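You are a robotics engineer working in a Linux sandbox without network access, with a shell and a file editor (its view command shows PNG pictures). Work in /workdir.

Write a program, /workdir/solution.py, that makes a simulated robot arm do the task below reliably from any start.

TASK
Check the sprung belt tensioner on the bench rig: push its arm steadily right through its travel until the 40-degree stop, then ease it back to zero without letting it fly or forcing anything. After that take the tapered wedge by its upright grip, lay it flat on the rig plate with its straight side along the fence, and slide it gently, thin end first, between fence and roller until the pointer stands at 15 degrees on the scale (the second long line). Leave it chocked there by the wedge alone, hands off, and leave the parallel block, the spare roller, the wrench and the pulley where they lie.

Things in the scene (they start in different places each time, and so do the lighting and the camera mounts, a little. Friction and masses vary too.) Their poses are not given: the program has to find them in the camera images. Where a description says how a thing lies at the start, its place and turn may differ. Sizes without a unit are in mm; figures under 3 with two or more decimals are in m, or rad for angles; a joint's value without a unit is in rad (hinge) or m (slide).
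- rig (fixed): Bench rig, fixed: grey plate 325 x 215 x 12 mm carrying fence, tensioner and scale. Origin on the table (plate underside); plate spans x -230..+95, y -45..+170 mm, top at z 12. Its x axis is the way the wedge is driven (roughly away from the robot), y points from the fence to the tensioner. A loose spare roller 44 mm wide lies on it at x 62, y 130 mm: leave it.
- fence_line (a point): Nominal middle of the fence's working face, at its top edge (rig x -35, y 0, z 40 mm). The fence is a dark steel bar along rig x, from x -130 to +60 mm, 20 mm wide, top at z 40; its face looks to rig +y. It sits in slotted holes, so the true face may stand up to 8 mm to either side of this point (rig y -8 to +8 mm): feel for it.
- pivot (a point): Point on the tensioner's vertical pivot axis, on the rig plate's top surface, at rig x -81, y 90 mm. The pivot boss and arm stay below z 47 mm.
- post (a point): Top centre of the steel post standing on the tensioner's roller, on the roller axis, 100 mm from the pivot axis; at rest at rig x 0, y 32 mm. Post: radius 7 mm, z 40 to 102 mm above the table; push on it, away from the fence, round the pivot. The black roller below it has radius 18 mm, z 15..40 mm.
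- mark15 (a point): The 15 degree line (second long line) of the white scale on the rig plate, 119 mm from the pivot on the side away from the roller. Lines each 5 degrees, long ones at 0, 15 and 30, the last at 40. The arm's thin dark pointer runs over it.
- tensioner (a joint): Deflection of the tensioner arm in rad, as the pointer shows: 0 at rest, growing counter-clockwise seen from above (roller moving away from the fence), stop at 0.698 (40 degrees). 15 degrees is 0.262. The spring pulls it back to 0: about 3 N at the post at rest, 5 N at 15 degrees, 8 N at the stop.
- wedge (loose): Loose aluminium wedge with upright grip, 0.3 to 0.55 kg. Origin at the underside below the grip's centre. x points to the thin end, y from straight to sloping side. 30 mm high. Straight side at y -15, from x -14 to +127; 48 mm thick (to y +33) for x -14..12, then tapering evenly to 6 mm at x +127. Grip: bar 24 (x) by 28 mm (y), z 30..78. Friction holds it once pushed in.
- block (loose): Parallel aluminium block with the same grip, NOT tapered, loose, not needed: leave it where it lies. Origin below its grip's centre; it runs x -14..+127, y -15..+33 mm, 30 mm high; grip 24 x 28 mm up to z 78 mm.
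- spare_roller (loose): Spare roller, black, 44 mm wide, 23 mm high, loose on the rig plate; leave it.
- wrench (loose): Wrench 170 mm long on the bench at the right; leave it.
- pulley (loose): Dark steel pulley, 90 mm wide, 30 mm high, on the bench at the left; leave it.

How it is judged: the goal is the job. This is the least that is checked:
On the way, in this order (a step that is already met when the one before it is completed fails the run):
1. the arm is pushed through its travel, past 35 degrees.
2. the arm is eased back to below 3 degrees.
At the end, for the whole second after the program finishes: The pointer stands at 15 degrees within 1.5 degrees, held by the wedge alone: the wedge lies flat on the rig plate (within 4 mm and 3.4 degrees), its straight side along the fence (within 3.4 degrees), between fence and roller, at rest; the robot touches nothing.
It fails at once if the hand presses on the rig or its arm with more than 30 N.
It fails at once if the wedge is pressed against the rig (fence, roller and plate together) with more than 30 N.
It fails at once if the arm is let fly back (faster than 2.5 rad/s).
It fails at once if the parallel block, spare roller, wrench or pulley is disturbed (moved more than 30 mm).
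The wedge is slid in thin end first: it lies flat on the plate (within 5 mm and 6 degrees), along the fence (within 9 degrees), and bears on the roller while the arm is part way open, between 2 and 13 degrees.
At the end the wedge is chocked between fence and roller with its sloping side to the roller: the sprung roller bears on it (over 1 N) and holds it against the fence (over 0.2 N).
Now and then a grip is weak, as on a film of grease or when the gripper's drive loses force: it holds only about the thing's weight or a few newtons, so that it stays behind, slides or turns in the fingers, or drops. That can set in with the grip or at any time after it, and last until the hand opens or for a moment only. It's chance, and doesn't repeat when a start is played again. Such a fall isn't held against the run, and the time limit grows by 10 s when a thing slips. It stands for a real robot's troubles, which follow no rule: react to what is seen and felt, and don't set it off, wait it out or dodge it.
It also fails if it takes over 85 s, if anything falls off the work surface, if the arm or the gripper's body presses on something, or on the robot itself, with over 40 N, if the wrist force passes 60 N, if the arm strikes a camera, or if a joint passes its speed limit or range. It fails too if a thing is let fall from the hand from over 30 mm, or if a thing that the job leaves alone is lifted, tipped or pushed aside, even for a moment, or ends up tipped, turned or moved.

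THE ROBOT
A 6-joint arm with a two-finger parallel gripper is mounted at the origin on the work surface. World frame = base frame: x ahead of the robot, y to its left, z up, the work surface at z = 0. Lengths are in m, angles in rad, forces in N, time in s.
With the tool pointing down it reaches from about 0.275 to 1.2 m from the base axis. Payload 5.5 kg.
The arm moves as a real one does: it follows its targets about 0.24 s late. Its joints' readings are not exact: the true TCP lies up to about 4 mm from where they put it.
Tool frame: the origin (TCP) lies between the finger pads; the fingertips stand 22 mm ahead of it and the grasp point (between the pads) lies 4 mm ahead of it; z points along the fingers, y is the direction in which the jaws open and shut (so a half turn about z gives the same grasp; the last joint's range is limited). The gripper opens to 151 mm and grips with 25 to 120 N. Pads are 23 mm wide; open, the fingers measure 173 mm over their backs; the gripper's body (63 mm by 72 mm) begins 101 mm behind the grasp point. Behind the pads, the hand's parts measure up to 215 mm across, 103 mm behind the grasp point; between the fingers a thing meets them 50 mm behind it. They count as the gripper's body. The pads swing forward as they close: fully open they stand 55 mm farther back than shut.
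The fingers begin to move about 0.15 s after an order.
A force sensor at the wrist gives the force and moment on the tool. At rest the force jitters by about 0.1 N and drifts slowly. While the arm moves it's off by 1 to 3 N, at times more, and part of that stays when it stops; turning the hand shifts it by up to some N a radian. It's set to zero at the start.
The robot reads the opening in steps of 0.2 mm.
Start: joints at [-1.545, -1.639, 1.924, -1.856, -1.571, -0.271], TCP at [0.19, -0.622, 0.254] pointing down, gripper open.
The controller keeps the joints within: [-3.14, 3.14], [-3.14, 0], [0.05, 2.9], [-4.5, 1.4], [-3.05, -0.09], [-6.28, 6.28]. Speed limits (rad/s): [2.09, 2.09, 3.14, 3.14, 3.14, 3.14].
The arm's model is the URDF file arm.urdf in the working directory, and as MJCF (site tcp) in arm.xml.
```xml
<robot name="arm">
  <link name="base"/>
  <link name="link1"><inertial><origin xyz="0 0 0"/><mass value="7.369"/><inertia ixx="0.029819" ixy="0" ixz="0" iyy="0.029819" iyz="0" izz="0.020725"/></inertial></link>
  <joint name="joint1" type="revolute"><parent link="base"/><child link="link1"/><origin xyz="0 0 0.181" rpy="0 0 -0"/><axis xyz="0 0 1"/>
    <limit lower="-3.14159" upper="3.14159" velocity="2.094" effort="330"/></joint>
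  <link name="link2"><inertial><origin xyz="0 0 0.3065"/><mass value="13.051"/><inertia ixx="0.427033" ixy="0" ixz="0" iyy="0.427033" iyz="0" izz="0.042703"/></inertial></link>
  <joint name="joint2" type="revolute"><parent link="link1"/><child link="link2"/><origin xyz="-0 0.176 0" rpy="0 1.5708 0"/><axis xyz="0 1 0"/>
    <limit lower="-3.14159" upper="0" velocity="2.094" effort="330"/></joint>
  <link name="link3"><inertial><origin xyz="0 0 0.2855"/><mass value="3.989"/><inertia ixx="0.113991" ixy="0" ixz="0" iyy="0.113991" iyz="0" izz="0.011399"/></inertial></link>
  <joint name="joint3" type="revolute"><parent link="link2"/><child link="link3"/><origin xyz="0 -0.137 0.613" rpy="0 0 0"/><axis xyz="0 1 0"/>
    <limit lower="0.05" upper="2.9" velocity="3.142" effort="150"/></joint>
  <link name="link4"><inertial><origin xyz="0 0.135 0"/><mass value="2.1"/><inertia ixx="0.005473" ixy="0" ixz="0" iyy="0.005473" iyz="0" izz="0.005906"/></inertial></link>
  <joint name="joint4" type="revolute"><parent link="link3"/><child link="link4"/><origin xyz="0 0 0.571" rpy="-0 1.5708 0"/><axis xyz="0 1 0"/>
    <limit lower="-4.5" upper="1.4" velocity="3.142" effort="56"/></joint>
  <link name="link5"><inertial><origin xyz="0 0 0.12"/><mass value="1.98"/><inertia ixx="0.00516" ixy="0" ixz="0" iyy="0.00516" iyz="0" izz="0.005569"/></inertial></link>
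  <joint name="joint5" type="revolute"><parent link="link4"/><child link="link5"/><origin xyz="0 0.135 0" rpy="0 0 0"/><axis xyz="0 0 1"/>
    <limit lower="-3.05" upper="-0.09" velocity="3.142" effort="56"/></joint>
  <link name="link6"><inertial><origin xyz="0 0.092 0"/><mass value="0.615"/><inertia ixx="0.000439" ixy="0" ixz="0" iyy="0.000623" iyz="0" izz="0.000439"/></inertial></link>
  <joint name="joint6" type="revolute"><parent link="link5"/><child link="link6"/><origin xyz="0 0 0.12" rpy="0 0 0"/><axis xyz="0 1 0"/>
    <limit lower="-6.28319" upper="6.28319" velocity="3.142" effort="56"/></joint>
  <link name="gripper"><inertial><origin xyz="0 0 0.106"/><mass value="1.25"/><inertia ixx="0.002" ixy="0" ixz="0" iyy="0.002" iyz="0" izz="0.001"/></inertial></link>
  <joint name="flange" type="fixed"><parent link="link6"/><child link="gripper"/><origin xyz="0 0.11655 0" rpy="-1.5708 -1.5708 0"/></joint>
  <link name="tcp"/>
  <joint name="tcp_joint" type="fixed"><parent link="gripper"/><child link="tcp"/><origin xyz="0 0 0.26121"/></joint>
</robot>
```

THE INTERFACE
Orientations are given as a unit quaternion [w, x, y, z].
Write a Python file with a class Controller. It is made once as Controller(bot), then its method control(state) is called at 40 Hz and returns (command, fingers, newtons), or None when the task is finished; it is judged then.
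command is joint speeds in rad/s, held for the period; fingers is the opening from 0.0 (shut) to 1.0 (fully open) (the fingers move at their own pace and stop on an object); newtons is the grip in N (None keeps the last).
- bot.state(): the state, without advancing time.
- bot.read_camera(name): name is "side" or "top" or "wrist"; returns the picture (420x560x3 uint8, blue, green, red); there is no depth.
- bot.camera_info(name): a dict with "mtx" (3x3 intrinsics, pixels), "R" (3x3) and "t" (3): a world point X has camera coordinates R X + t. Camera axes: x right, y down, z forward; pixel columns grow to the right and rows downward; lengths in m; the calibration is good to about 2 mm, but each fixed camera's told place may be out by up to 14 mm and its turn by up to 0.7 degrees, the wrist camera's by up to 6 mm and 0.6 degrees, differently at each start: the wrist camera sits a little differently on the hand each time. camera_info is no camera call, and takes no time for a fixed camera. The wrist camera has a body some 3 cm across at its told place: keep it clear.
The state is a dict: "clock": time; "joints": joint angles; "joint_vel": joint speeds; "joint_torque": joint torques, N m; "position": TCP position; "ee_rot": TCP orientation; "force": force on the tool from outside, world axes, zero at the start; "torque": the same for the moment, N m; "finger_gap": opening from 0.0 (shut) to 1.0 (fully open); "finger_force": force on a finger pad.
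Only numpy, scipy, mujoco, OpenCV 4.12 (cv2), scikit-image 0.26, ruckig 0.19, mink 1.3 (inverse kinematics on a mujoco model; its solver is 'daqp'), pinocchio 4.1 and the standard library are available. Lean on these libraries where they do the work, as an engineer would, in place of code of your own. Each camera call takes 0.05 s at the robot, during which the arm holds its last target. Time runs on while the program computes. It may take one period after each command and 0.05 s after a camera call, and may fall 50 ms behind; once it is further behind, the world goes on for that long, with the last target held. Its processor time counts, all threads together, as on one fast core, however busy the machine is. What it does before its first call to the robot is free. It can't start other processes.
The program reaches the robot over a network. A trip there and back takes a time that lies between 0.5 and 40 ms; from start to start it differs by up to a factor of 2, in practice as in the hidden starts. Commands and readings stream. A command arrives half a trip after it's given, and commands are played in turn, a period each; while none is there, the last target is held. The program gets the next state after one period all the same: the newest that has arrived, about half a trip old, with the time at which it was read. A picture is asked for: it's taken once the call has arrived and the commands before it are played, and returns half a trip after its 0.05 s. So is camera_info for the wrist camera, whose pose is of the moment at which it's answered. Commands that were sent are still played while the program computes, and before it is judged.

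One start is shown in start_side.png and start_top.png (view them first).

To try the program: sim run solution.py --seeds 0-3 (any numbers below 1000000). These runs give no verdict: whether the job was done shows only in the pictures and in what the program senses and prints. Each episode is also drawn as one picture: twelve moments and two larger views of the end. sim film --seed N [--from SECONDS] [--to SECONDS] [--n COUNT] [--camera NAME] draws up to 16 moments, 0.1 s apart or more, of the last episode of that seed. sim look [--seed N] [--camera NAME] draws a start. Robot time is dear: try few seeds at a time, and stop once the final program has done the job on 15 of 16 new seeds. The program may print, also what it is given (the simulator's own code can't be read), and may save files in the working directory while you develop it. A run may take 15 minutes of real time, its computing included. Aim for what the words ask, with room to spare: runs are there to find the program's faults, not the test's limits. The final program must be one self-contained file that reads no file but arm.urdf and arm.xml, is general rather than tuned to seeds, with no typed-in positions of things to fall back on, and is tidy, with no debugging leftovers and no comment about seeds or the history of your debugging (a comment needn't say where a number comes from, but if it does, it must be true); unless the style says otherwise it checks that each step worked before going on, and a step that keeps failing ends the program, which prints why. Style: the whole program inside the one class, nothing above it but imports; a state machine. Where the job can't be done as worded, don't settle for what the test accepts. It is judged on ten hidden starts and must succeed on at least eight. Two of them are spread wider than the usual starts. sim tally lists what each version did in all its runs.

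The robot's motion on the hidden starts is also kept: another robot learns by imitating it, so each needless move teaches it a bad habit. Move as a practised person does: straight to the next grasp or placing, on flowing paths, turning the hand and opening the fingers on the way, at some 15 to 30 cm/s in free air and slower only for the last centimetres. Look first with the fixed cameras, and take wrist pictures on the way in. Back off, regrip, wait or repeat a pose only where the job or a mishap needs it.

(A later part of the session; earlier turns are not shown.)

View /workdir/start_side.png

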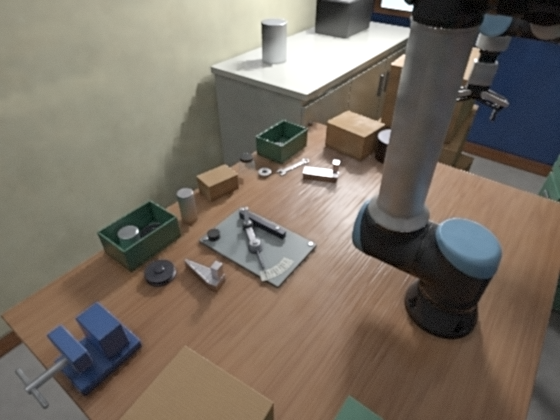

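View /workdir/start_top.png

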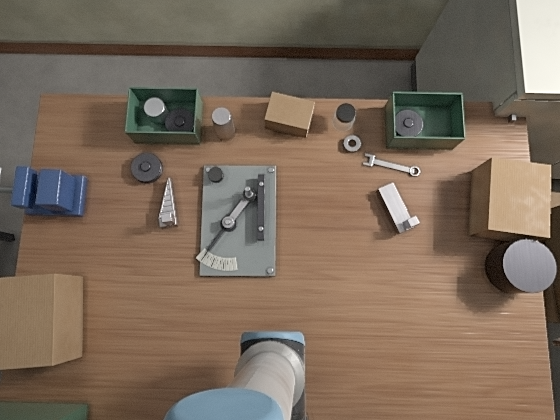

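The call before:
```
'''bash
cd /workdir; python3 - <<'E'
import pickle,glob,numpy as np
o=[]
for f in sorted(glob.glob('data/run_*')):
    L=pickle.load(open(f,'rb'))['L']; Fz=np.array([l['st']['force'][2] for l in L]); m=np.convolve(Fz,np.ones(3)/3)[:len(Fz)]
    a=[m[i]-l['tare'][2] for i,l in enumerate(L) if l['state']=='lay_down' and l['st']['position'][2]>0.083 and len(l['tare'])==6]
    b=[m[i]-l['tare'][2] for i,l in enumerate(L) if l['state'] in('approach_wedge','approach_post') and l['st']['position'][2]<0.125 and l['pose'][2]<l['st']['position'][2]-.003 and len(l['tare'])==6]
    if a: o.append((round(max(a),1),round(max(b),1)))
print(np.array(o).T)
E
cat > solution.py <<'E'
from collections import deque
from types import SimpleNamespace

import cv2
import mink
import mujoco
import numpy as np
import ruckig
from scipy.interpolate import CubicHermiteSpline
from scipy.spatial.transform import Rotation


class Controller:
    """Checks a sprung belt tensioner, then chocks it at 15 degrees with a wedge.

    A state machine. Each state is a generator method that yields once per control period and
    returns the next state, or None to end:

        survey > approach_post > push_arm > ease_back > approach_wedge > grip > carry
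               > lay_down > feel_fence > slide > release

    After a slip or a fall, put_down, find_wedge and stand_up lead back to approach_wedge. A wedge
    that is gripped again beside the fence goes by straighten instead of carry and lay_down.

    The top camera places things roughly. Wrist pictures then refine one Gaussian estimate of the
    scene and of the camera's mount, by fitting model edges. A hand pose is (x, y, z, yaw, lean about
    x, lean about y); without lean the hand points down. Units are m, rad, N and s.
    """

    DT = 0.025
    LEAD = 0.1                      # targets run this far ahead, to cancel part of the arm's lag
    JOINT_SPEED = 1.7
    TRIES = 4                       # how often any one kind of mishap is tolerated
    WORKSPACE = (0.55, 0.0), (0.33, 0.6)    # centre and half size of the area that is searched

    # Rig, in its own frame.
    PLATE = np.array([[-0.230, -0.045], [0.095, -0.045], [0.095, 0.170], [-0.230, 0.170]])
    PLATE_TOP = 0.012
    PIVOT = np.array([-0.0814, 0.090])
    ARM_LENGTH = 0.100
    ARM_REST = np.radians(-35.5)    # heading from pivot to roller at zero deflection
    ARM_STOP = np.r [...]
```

View /tmp/m.png

```text
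[[ 0.7  0.6  1.8  1.5  0.7  1.5  0.8  1.6  2.   1.7  0.3  0.8  1.8  0.7
   0.7]
 [-0.8 -0.4 -0.5 -0.2 -0.7 -0.2 -0.4  0.9 -0.4  0.8  0.4  0.8  0.8 -0.1
   0.8]]
0.640_ [0.38, 0.47, 0.45] 0.9777777777777777 [ 0.522 -0.353  0.004 -0.    -0.    -0.099] [ 0.516 -0.413  0.033  1.472  0.608 -0.061]
0.640_ [0.44, 0.54, 0.45] 0.9833333333333333 [ 0.522 -0.353  0.005 -0.    -0.    -0.105] [ 0.516 -0.413  0.033  1.466  0.607 -0.064]
0.640_ [0.4, 0.65, 0.47] 0.9692307692307692 [ 0.522 -0.353  0.005 -0.    -0.    -0.105] [ 0.516 -0.413  0.033  1.466  0.607 -0.064]
0.640_ [0.41, 0.61, 0.48] 0.9146341463414634 [ 0.523 -0.353  0.005 -0.    -0.    -0.108] [ 0.516 -0.413  0.033  1.463  0.607 -0.066]
0.584_0 [0.48, 0.7, 0.41] 0.9770114942528736 [ 0.608 -0.278  0.004 -0.    -0.     0.592] [ 0.642 -0.328  0.033  2.163  0.507  0.341]
0.584_0 [0.44, 0.72, 0.42] 1.0 [ 0.608 -0.278  0.004 -0.    -0.     0.591] [ 0.642 -0.327  0.033  2.162  0.507  0.34 ]
0.584_0 [0.44, 0.74, 0.45] 1.0 [ 0.608 -0.278  0.004 -0.    -0.     0.588] [ 0.642 -0.327  0.033  2.159  0.508  0.339]
0.584_0 [0.4, 0.74, 0.47] 0.9885057471264368 [ 0.609 -0.278  0.004 -0.    -0.     0.589] [ 0.642 -0.328  0.033  2.16   0.508  0.339]
0.591_ [0.41, 0.55, 0.57] 0.5531914893617021 [ 0.556 -0.201  0.004 -0.    -0.    -2.851] [ 0.569 -0.26   0.052 -1.169  0.683 -0.114]
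0.591_ [0.4, 0.59, 0.45] 1.0 [ 0.429 -0.221  0.004 -0.    -0.     0.018] [ 0.43  -0.281  0.033  1.589  0.611  0.011]
0.591_ [0.43, 0.52, 0.42] 0.8235294117647058 [ 0.43  -0.221  0.004 -0.     0.     0.02 ] [ 0.431 -0.281  0.033  1.591  0.611  0.012]
0.591_ [0.41, 0.57, 0.51] 0.5697674418604651 [ 0.551 -0.238  0.005 -0.    -0.    -2.948] [ 0.539 -0.179  0.033 -1.377 -0.599 -0.118]
```

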